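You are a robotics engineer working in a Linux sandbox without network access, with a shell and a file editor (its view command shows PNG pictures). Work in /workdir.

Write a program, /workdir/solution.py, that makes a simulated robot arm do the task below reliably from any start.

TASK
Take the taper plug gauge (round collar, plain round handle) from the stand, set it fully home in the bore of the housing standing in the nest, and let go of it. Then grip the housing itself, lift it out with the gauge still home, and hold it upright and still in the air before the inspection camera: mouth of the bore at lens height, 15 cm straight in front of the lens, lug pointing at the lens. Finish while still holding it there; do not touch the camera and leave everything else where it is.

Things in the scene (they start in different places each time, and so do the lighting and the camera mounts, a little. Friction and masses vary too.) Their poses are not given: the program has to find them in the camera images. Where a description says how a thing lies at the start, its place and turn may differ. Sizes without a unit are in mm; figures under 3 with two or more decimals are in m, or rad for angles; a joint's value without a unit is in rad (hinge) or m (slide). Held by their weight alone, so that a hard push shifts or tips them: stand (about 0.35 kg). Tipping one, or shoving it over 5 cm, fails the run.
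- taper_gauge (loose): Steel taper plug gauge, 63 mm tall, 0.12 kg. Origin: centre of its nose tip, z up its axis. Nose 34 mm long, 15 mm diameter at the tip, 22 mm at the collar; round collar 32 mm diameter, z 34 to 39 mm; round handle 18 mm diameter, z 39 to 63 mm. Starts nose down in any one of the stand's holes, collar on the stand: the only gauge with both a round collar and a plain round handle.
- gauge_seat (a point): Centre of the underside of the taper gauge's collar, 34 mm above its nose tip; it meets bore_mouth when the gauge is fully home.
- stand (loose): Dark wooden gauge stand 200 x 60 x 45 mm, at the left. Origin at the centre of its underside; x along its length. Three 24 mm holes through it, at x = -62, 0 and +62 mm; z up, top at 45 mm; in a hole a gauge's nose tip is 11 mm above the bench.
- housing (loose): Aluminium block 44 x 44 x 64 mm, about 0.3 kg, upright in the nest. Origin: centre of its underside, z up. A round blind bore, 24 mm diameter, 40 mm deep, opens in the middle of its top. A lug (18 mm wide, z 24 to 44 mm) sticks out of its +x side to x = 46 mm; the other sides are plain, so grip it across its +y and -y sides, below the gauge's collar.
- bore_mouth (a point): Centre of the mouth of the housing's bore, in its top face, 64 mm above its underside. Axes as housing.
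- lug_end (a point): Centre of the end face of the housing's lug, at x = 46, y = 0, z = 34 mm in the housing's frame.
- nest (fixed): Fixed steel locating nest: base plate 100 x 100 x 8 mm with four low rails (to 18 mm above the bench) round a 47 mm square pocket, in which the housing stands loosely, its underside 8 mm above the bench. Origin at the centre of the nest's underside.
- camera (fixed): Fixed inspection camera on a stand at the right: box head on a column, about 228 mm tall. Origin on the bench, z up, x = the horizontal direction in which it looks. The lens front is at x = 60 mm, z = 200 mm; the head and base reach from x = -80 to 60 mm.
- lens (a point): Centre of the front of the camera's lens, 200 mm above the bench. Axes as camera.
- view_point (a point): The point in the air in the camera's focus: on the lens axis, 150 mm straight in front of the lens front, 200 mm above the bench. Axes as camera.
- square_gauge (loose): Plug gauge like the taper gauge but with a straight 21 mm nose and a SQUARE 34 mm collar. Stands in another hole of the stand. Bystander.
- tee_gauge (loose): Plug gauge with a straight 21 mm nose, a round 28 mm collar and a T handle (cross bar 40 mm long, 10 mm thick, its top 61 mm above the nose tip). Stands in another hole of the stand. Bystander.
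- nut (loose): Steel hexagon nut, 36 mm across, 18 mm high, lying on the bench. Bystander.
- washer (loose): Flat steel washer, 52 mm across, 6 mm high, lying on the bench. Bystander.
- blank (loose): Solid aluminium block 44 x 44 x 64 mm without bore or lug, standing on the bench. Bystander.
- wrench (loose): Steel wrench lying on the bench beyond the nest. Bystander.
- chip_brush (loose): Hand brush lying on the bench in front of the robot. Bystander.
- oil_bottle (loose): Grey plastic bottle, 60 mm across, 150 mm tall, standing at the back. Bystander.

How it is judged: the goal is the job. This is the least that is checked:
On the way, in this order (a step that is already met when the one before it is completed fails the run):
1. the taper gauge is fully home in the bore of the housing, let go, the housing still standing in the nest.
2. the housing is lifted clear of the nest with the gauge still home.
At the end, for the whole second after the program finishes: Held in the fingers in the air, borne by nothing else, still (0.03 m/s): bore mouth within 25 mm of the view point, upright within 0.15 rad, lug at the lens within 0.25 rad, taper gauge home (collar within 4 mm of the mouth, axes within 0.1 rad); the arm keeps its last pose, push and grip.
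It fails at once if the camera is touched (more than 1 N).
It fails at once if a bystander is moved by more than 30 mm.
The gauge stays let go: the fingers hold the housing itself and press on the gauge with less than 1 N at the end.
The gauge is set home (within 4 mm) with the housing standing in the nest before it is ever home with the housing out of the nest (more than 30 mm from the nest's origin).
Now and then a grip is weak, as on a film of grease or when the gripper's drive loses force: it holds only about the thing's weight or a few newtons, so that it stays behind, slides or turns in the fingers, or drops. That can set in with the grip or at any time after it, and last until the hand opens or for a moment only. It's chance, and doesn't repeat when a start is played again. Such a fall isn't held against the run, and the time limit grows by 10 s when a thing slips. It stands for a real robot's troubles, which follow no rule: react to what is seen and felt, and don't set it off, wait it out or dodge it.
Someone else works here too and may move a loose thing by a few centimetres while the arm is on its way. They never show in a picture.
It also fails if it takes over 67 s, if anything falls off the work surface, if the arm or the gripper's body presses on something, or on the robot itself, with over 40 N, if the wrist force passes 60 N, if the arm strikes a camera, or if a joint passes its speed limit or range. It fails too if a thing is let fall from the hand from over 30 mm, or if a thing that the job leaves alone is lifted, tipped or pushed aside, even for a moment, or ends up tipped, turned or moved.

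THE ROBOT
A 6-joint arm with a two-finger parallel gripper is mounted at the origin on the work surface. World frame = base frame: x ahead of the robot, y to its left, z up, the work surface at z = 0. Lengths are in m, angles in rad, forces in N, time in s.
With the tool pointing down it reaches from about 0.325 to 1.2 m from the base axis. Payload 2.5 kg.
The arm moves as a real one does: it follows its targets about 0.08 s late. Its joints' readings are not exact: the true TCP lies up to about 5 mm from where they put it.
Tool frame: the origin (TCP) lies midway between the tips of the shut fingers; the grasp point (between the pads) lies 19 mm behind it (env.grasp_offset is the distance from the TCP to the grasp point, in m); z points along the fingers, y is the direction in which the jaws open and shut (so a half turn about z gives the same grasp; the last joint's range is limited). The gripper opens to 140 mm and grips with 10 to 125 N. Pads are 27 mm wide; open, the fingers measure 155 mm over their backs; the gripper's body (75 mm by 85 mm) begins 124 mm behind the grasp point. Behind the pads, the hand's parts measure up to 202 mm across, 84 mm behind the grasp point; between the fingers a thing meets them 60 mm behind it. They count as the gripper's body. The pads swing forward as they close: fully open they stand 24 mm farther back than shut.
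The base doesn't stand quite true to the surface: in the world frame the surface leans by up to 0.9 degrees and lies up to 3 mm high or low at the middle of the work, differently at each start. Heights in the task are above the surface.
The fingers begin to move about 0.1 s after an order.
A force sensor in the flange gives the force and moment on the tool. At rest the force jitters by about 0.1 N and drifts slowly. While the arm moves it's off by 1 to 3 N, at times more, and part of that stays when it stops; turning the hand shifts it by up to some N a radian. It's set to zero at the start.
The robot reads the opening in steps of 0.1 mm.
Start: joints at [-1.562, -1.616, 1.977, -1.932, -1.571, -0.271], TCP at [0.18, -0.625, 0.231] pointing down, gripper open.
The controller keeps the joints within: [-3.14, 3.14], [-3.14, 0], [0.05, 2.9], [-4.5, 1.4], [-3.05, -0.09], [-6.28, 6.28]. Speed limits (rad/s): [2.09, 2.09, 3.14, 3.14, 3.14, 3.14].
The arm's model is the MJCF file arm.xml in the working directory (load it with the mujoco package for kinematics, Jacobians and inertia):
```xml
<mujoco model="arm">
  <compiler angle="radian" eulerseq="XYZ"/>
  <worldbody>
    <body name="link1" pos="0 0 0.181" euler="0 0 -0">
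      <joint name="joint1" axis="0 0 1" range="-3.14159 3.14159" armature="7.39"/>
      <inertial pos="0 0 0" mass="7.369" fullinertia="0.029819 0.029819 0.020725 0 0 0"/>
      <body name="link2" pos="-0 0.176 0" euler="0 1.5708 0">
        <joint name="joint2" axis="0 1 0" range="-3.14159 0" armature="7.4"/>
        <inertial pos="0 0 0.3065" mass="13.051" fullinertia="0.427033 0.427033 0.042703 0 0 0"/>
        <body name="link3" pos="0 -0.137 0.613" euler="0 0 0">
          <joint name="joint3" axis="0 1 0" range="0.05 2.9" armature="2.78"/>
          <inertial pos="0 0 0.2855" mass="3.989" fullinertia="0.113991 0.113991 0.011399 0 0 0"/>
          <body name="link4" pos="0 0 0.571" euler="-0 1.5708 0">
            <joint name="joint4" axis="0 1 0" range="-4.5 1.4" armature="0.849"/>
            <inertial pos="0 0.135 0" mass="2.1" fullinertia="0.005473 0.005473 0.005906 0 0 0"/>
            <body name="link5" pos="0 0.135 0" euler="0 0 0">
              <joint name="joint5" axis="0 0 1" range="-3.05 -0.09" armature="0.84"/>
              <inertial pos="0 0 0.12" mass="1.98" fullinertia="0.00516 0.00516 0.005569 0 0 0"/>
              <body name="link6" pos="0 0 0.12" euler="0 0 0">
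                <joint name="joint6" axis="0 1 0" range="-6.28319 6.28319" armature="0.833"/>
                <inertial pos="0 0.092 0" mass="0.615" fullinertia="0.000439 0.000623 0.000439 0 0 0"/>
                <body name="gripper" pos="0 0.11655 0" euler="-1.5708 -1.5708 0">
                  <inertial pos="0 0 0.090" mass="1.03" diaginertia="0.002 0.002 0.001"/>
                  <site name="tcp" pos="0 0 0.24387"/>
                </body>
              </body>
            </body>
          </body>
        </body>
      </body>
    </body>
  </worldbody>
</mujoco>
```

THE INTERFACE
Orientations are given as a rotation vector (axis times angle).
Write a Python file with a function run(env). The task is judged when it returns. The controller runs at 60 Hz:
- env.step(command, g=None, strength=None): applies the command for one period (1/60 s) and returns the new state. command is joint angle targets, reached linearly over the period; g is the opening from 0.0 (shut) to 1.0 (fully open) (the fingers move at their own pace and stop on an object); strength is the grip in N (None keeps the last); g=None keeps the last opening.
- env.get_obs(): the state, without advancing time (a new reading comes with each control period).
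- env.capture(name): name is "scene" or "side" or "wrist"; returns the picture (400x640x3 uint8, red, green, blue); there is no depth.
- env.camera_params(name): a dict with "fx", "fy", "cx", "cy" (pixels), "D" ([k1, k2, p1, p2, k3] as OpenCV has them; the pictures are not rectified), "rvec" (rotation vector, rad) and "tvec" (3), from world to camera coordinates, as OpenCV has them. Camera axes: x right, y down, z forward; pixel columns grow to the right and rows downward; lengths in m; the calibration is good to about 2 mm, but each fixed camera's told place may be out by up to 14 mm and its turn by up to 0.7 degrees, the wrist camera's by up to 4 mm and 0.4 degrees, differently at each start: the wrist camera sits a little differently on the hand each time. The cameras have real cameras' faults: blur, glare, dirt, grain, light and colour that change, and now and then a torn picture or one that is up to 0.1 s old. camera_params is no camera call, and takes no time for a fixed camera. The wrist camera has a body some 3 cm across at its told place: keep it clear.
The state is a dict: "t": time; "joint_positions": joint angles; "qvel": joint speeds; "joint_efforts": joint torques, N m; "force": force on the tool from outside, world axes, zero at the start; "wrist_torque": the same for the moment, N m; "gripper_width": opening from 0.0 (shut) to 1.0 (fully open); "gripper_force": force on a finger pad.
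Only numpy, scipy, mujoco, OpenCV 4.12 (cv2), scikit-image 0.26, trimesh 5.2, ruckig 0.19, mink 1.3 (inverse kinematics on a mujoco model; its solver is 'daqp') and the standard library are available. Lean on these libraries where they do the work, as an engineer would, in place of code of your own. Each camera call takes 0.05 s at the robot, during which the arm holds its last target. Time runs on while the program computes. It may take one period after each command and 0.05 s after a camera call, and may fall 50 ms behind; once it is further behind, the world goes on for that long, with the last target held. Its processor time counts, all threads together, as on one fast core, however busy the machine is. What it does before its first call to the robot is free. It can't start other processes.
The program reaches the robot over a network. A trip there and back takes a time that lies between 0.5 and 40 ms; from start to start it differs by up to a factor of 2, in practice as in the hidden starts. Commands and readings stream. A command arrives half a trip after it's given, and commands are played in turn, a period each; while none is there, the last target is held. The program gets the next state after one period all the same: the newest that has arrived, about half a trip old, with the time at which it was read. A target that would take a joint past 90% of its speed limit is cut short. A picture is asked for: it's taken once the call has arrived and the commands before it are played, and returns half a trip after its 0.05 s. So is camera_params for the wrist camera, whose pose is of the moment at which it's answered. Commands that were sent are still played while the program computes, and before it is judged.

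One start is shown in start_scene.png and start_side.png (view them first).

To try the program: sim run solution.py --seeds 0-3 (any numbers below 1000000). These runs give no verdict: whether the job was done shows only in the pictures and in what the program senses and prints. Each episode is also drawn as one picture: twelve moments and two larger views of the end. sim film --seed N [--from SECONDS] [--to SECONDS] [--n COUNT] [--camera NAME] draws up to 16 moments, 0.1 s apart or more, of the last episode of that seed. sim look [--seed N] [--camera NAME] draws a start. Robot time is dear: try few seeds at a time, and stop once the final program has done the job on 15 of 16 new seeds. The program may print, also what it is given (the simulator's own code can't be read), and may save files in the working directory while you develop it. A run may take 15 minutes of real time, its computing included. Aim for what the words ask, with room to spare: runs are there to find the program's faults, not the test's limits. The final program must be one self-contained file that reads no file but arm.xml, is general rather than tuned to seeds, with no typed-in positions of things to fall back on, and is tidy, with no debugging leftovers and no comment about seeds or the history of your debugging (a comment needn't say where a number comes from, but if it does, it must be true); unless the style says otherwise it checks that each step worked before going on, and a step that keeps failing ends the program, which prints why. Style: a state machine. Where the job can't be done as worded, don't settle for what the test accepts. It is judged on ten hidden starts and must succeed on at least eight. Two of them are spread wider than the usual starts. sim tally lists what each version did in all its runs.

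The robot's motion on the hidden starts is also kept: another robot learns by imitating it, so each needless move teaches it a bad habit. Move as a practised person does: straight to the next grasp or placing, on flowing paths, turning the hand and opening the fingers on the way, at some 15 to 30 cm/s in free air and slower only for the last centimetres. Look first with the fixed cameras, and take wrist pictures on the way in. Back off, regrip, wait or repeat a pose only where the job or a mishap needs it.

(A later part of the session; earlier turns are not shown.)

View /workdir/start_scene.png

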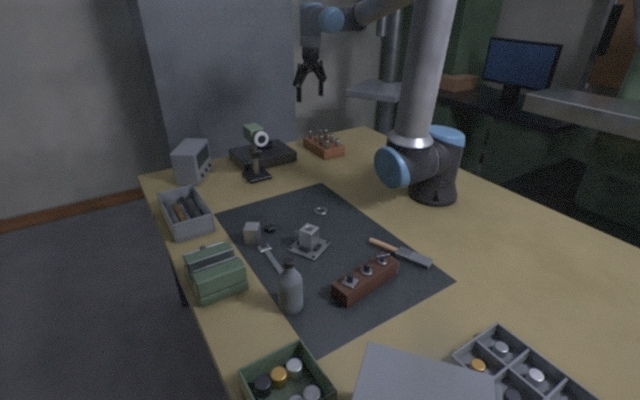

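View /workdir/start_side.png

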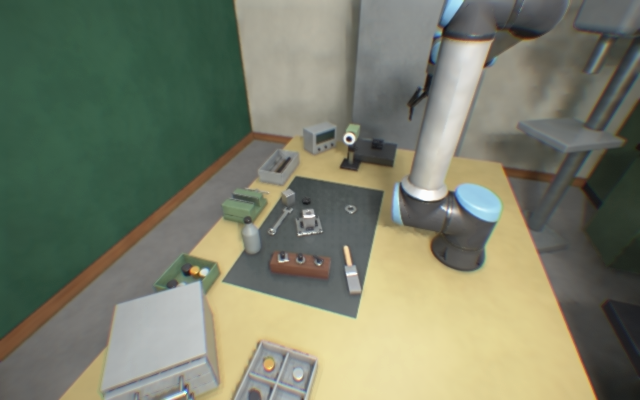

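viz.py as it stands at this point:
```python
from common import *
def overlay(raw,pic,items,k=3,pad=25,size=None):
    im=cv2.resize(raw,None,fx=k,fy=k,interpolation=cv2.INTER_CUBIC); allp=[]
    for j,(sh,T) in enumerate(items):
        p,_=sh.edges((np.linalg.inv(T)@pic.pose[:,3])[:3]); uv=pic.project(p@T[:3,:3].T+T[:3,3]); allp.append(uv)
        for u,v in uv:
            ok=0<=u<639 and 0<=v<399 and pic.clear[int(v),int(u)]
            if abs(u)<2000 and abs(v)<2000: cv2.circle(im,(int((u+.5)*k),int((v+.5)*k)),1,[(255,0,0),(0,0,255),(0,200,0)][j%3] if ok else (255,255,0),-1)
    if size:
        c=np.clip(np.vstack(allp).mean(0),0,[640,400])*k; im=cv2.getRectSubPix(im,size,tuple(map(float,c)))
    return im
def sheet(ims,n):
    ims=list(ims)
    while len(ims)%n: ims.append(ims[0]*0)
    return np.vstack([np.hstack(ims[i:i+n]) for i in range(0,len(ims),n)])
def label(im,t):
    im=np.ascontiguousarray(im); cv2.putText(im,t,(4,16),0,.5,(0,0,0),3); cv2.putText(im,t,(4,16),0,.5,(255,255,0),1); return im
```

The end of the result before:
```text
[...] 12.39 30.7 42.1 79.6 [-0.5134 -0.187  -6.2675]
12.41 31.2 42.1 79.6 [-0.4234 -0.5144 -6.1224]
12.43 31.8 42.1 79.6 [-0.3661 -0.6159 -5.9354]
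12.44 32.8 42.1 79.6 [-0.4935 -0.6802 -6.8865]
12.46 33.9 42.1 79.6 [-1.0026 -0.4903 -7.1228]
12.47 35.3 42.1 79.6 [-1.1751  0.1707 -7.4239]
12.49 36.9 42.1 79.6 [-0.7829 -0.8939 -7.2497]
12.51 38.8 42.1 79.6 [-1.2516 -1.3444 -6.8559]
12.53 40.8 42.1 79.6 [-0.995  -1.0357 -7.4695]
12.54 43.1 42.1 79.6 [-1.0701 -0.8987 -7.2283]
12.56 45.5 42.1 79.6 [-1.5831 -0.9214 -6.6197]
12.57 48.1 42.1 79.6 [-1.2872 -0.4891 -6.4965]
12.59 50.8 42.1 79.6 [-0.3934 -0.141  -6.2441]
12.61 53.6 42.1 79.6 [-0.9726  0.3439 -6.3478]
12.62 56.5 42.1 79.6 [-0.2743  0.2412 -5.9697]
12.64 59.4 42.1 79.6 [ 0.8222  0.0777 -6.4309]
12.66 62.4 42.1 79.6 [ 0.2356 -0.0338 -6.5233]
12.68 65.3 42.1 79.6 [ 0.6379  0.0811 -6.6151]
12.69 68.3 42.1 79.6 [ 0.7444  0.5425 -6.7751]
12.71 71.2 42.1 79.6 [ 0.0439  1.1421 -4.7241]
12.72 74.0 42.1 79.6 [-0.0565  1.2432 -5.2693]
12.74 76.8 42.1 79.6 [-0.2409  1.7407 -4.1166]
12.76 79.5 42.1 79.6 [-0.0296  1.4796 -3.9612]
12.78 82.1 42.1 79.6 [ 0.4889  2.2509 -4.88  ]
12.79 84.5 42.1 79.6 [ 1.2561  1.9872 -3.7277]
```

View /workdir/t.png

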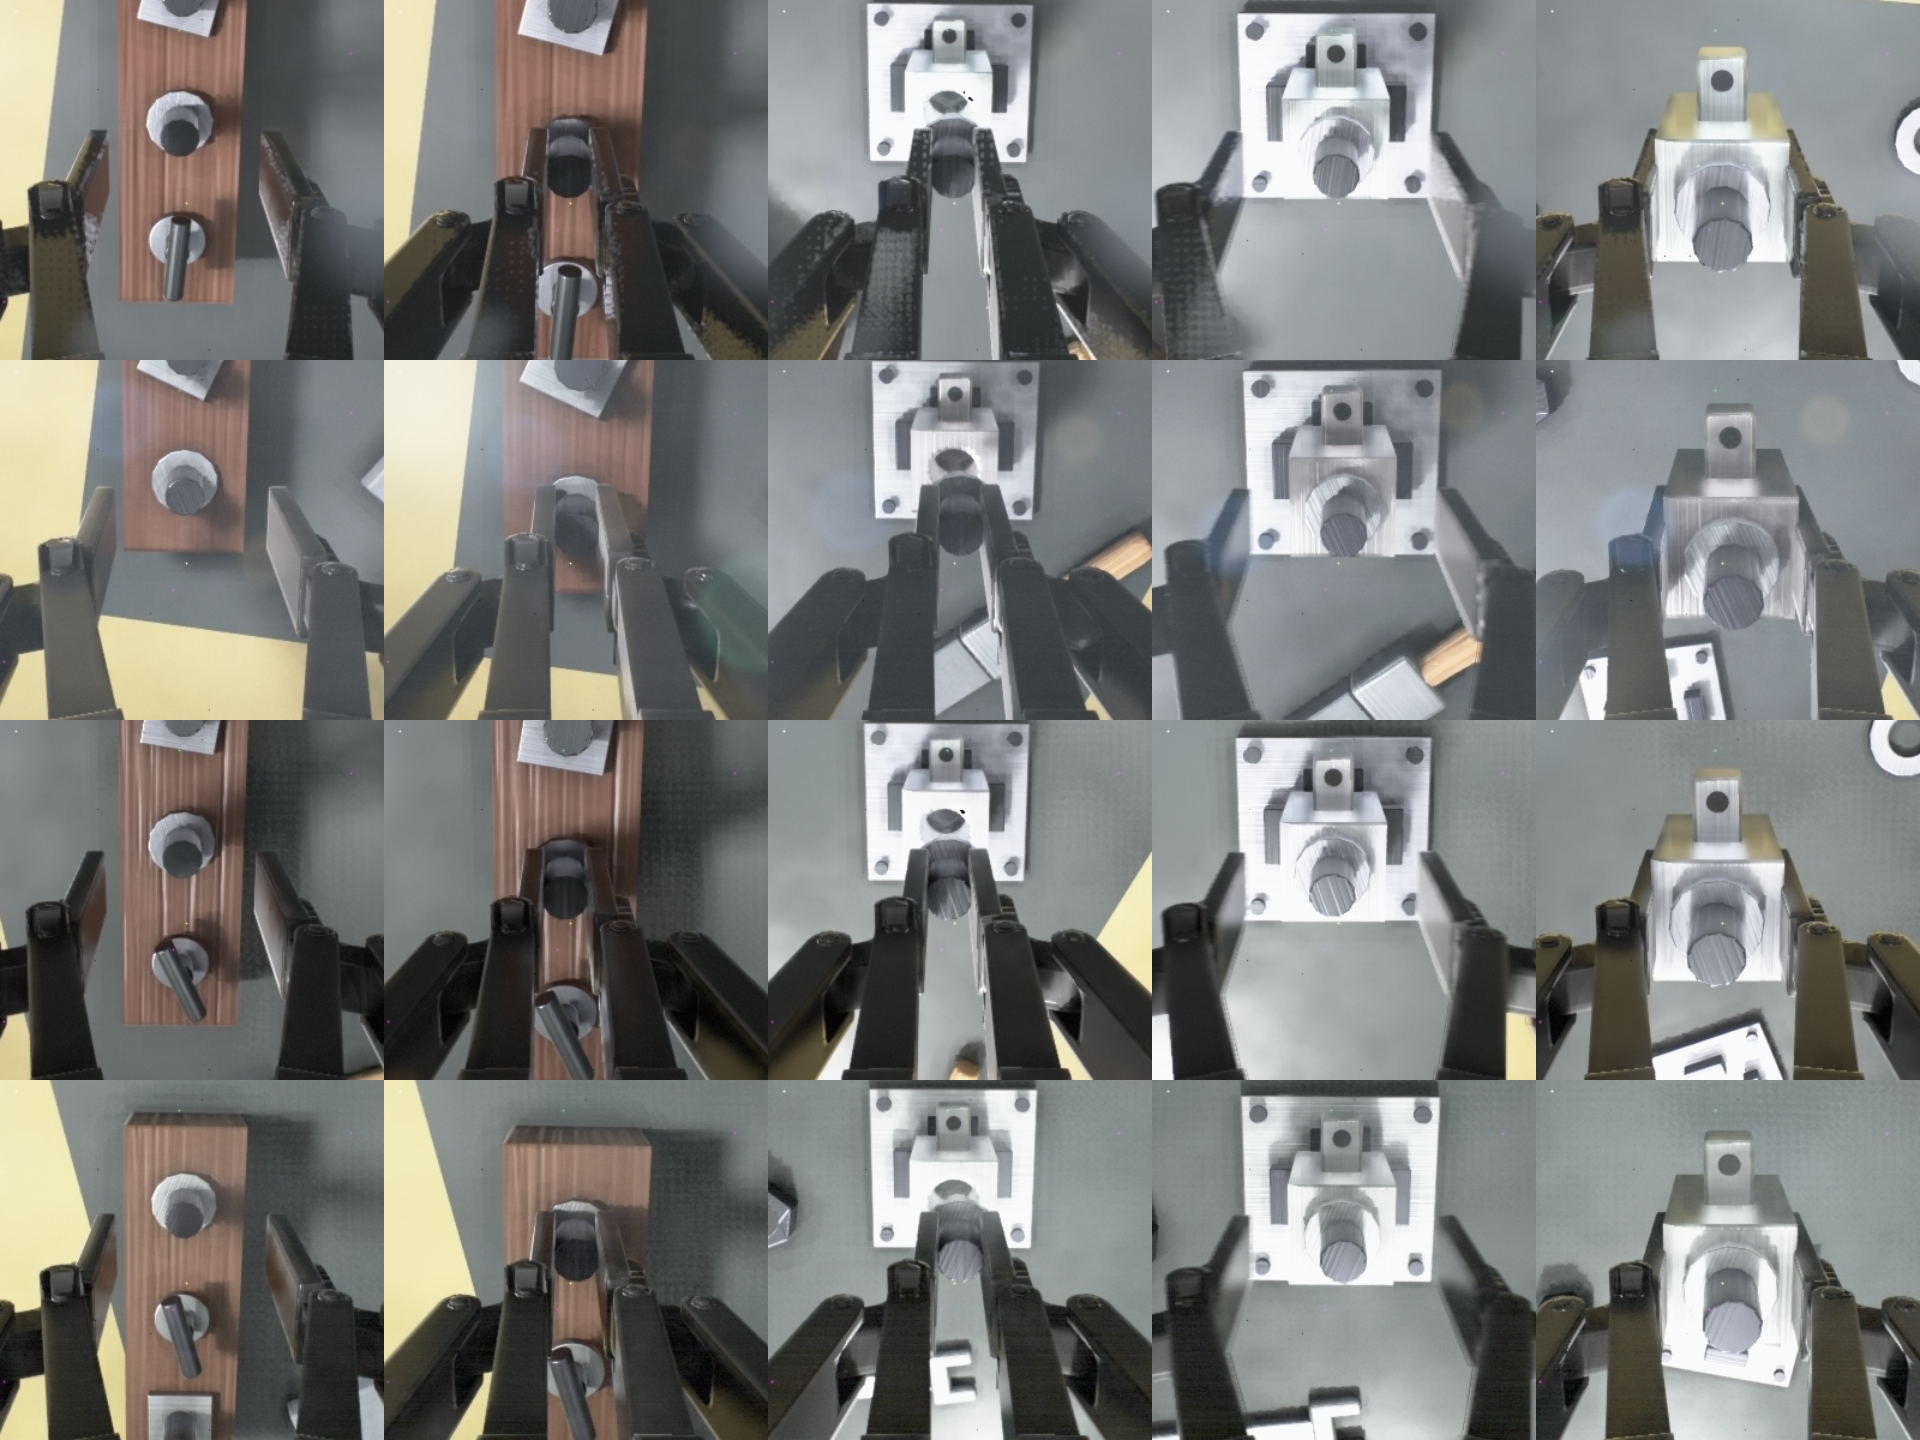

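```bash
cd /workdir; cat > replay.py <<'E'
from viz import *; import glob
exec(open('solution.py').read())
def load(f):
    d=pickle.load(open(f,'rb'))
    if not isinstance(d,dict): d=dict(shots=d[0],log=d[1],params=d[2],mount=d[3])
    return d
def P(d,i,age=.05):
    n,im,t0,o=d['shots'][i]; R=[l[2] for l in d['log']]; ts=[r['t'] for r in R]; Q=np.array([r['joint_positions'] for r in R])
    T=fk([np.interp(o['t']-age,ts,j) for j in Q.T]); pic=Picture(im,d['params'],T@d['mount']); pic.raw=im
    for h in finger_hulls(o['gripper_width']*.14): pic.hide(apply(T,h))
    return pic,T
E
cat > t5.py <<'E'
from replay import *
TEE=Shape(marks=[circle(13.9,z=5)]); TOP=Shape(marks=[circle(8.7,z=29)])
for f in sorted(glob.glob('data/p2_*')+glob.glob('data/r_*')):
    d=load(f); pic,T=P(d,6); s=find_stand(pic,frame(np.r_[T[:2,3],0]+[-.02,.03,0],heading(T))); print(f)
    for i in (6,7):
        pic,T=P(d,i); out=''
        for x in HOLES:
            g=match_gauge(pic,apply(s.pose,[x*MM,0,.045]),.008 if i==6 else .02)
            tee=pic.fit(TEE,g.pose,slack(.002),(4,3,2)); top=pic.fit(TOP,g.pose,slack(.0005),(2,))
            out+=f' | rim {g.score:.2f} top {top.score:.2f} tee {tee.score:.2f}'
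        print('   ',i,out)
d=load('data/r_2852.pkl')
for age in (.05,.1,.15): print(P(d,7,age)[1][:3,3])
E
python t5.py
```

```text
data/p2_451_368.pkl
    6  | rim 0.43 top 0.04 tee 0.52 | rim 0.49 top 0.06 tee 0.53 | rim 0.79 top 0.55 tee 0.52
    7  | rim 0.41 top 0.00 tee 0.91 | rim 0.31 top 0.06 tee 0.27 | rim 0.91 top 0.71 tee 0.35
data/p2_531_269.pkl
    6  | rim 0.53 top 0.03 tee 0.58 | rim 0.76 top 0.35 tee 0.29 | rim 0.37 top 0.16 tee 0.34
    7  | rim 0.55 top 0.08 tee 0.58 | rim 0.83 top 0.69 tee 0.36 | rim 0.32 top 0.18 tee 0.27
data/p2_550_288.pkl
    6  | rim 0.27 top 0.01 tee 0.26 | rim 0.84 top 0.39 tee 0.46 | rim 0.34 top 0.11 tee 0.45
    7  | rim 0.34 top 0.03 tee 0.31 | rim 0.85 top 0.56 tee 0.32 | rim 0.23 top 0.06 tee 0.13
data/p2_560_341.pkl
    6  | rim 0.76 top 0.51 tee 0.39 | rim 0.47 top 0.09 tee 0.59 | rim 0.27 top 0.14 tee 0.29
    7  | rim 0.84 top 0.92 tee 0.39 | rim 0.31 top 0.00 tee 0.63 | rim 0.16 top 0.11 tee 0.33
data/r_0708.pkl
    6  | rim 0.53 top 0.04 tee 0.57 | rim 0.67 top 0.40 tee 0.46 | rim 0.25 top 0.14 tee 0.47
    7  | rim 0.54 top 0.09 tee 0.72 | rim 0.93 top 0.81 tee 0.37 | rim 0.31 top 0.17 tee 0.32
data/r_2852.pkl
    6  | rim 0.49 top 0.10 tee 0.55 | rim 0.64 top 0.37 tee 0.38 | rim 0.38 top 0.08 tee 0.49
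    7  | rim 0.47 top 0.14 tee 0.52 | rim 0.70 top 0.81 tee 0.38 | rim 0.20 top 0.09 tee 0.27
data/r_9605.pkl
    6  | rim 0.84 top 0.45 tee 0.34 | rim 0.38 top 0.17 tee 0.38 | rim 0.25 top 0.05 tee 0.54
    7  | rim 0.91 top 0.58 tee 0.36 | rim 0.17 top 0.20 tee 0.38 | rim 0.17 top 0.16 tee 0.23
data/r_9815.pkl
    6  | rim 0.36 top 0.01 tee 0.38 | rim 0.54 top 0.14 tee 0.57 | rim 0.85 top 0.42 tee 0.60
    7  | rim 0.22 top 0.00 tee 0.37 | rim 0.47 top 0.10 tee 0.75 | rim 0.86 top 0.52 tee 0.37
[0.5151 0.2668 0.0917]
[0.5153 0.267  0.0931]
[0.5156 0.2674 0.0964]
```

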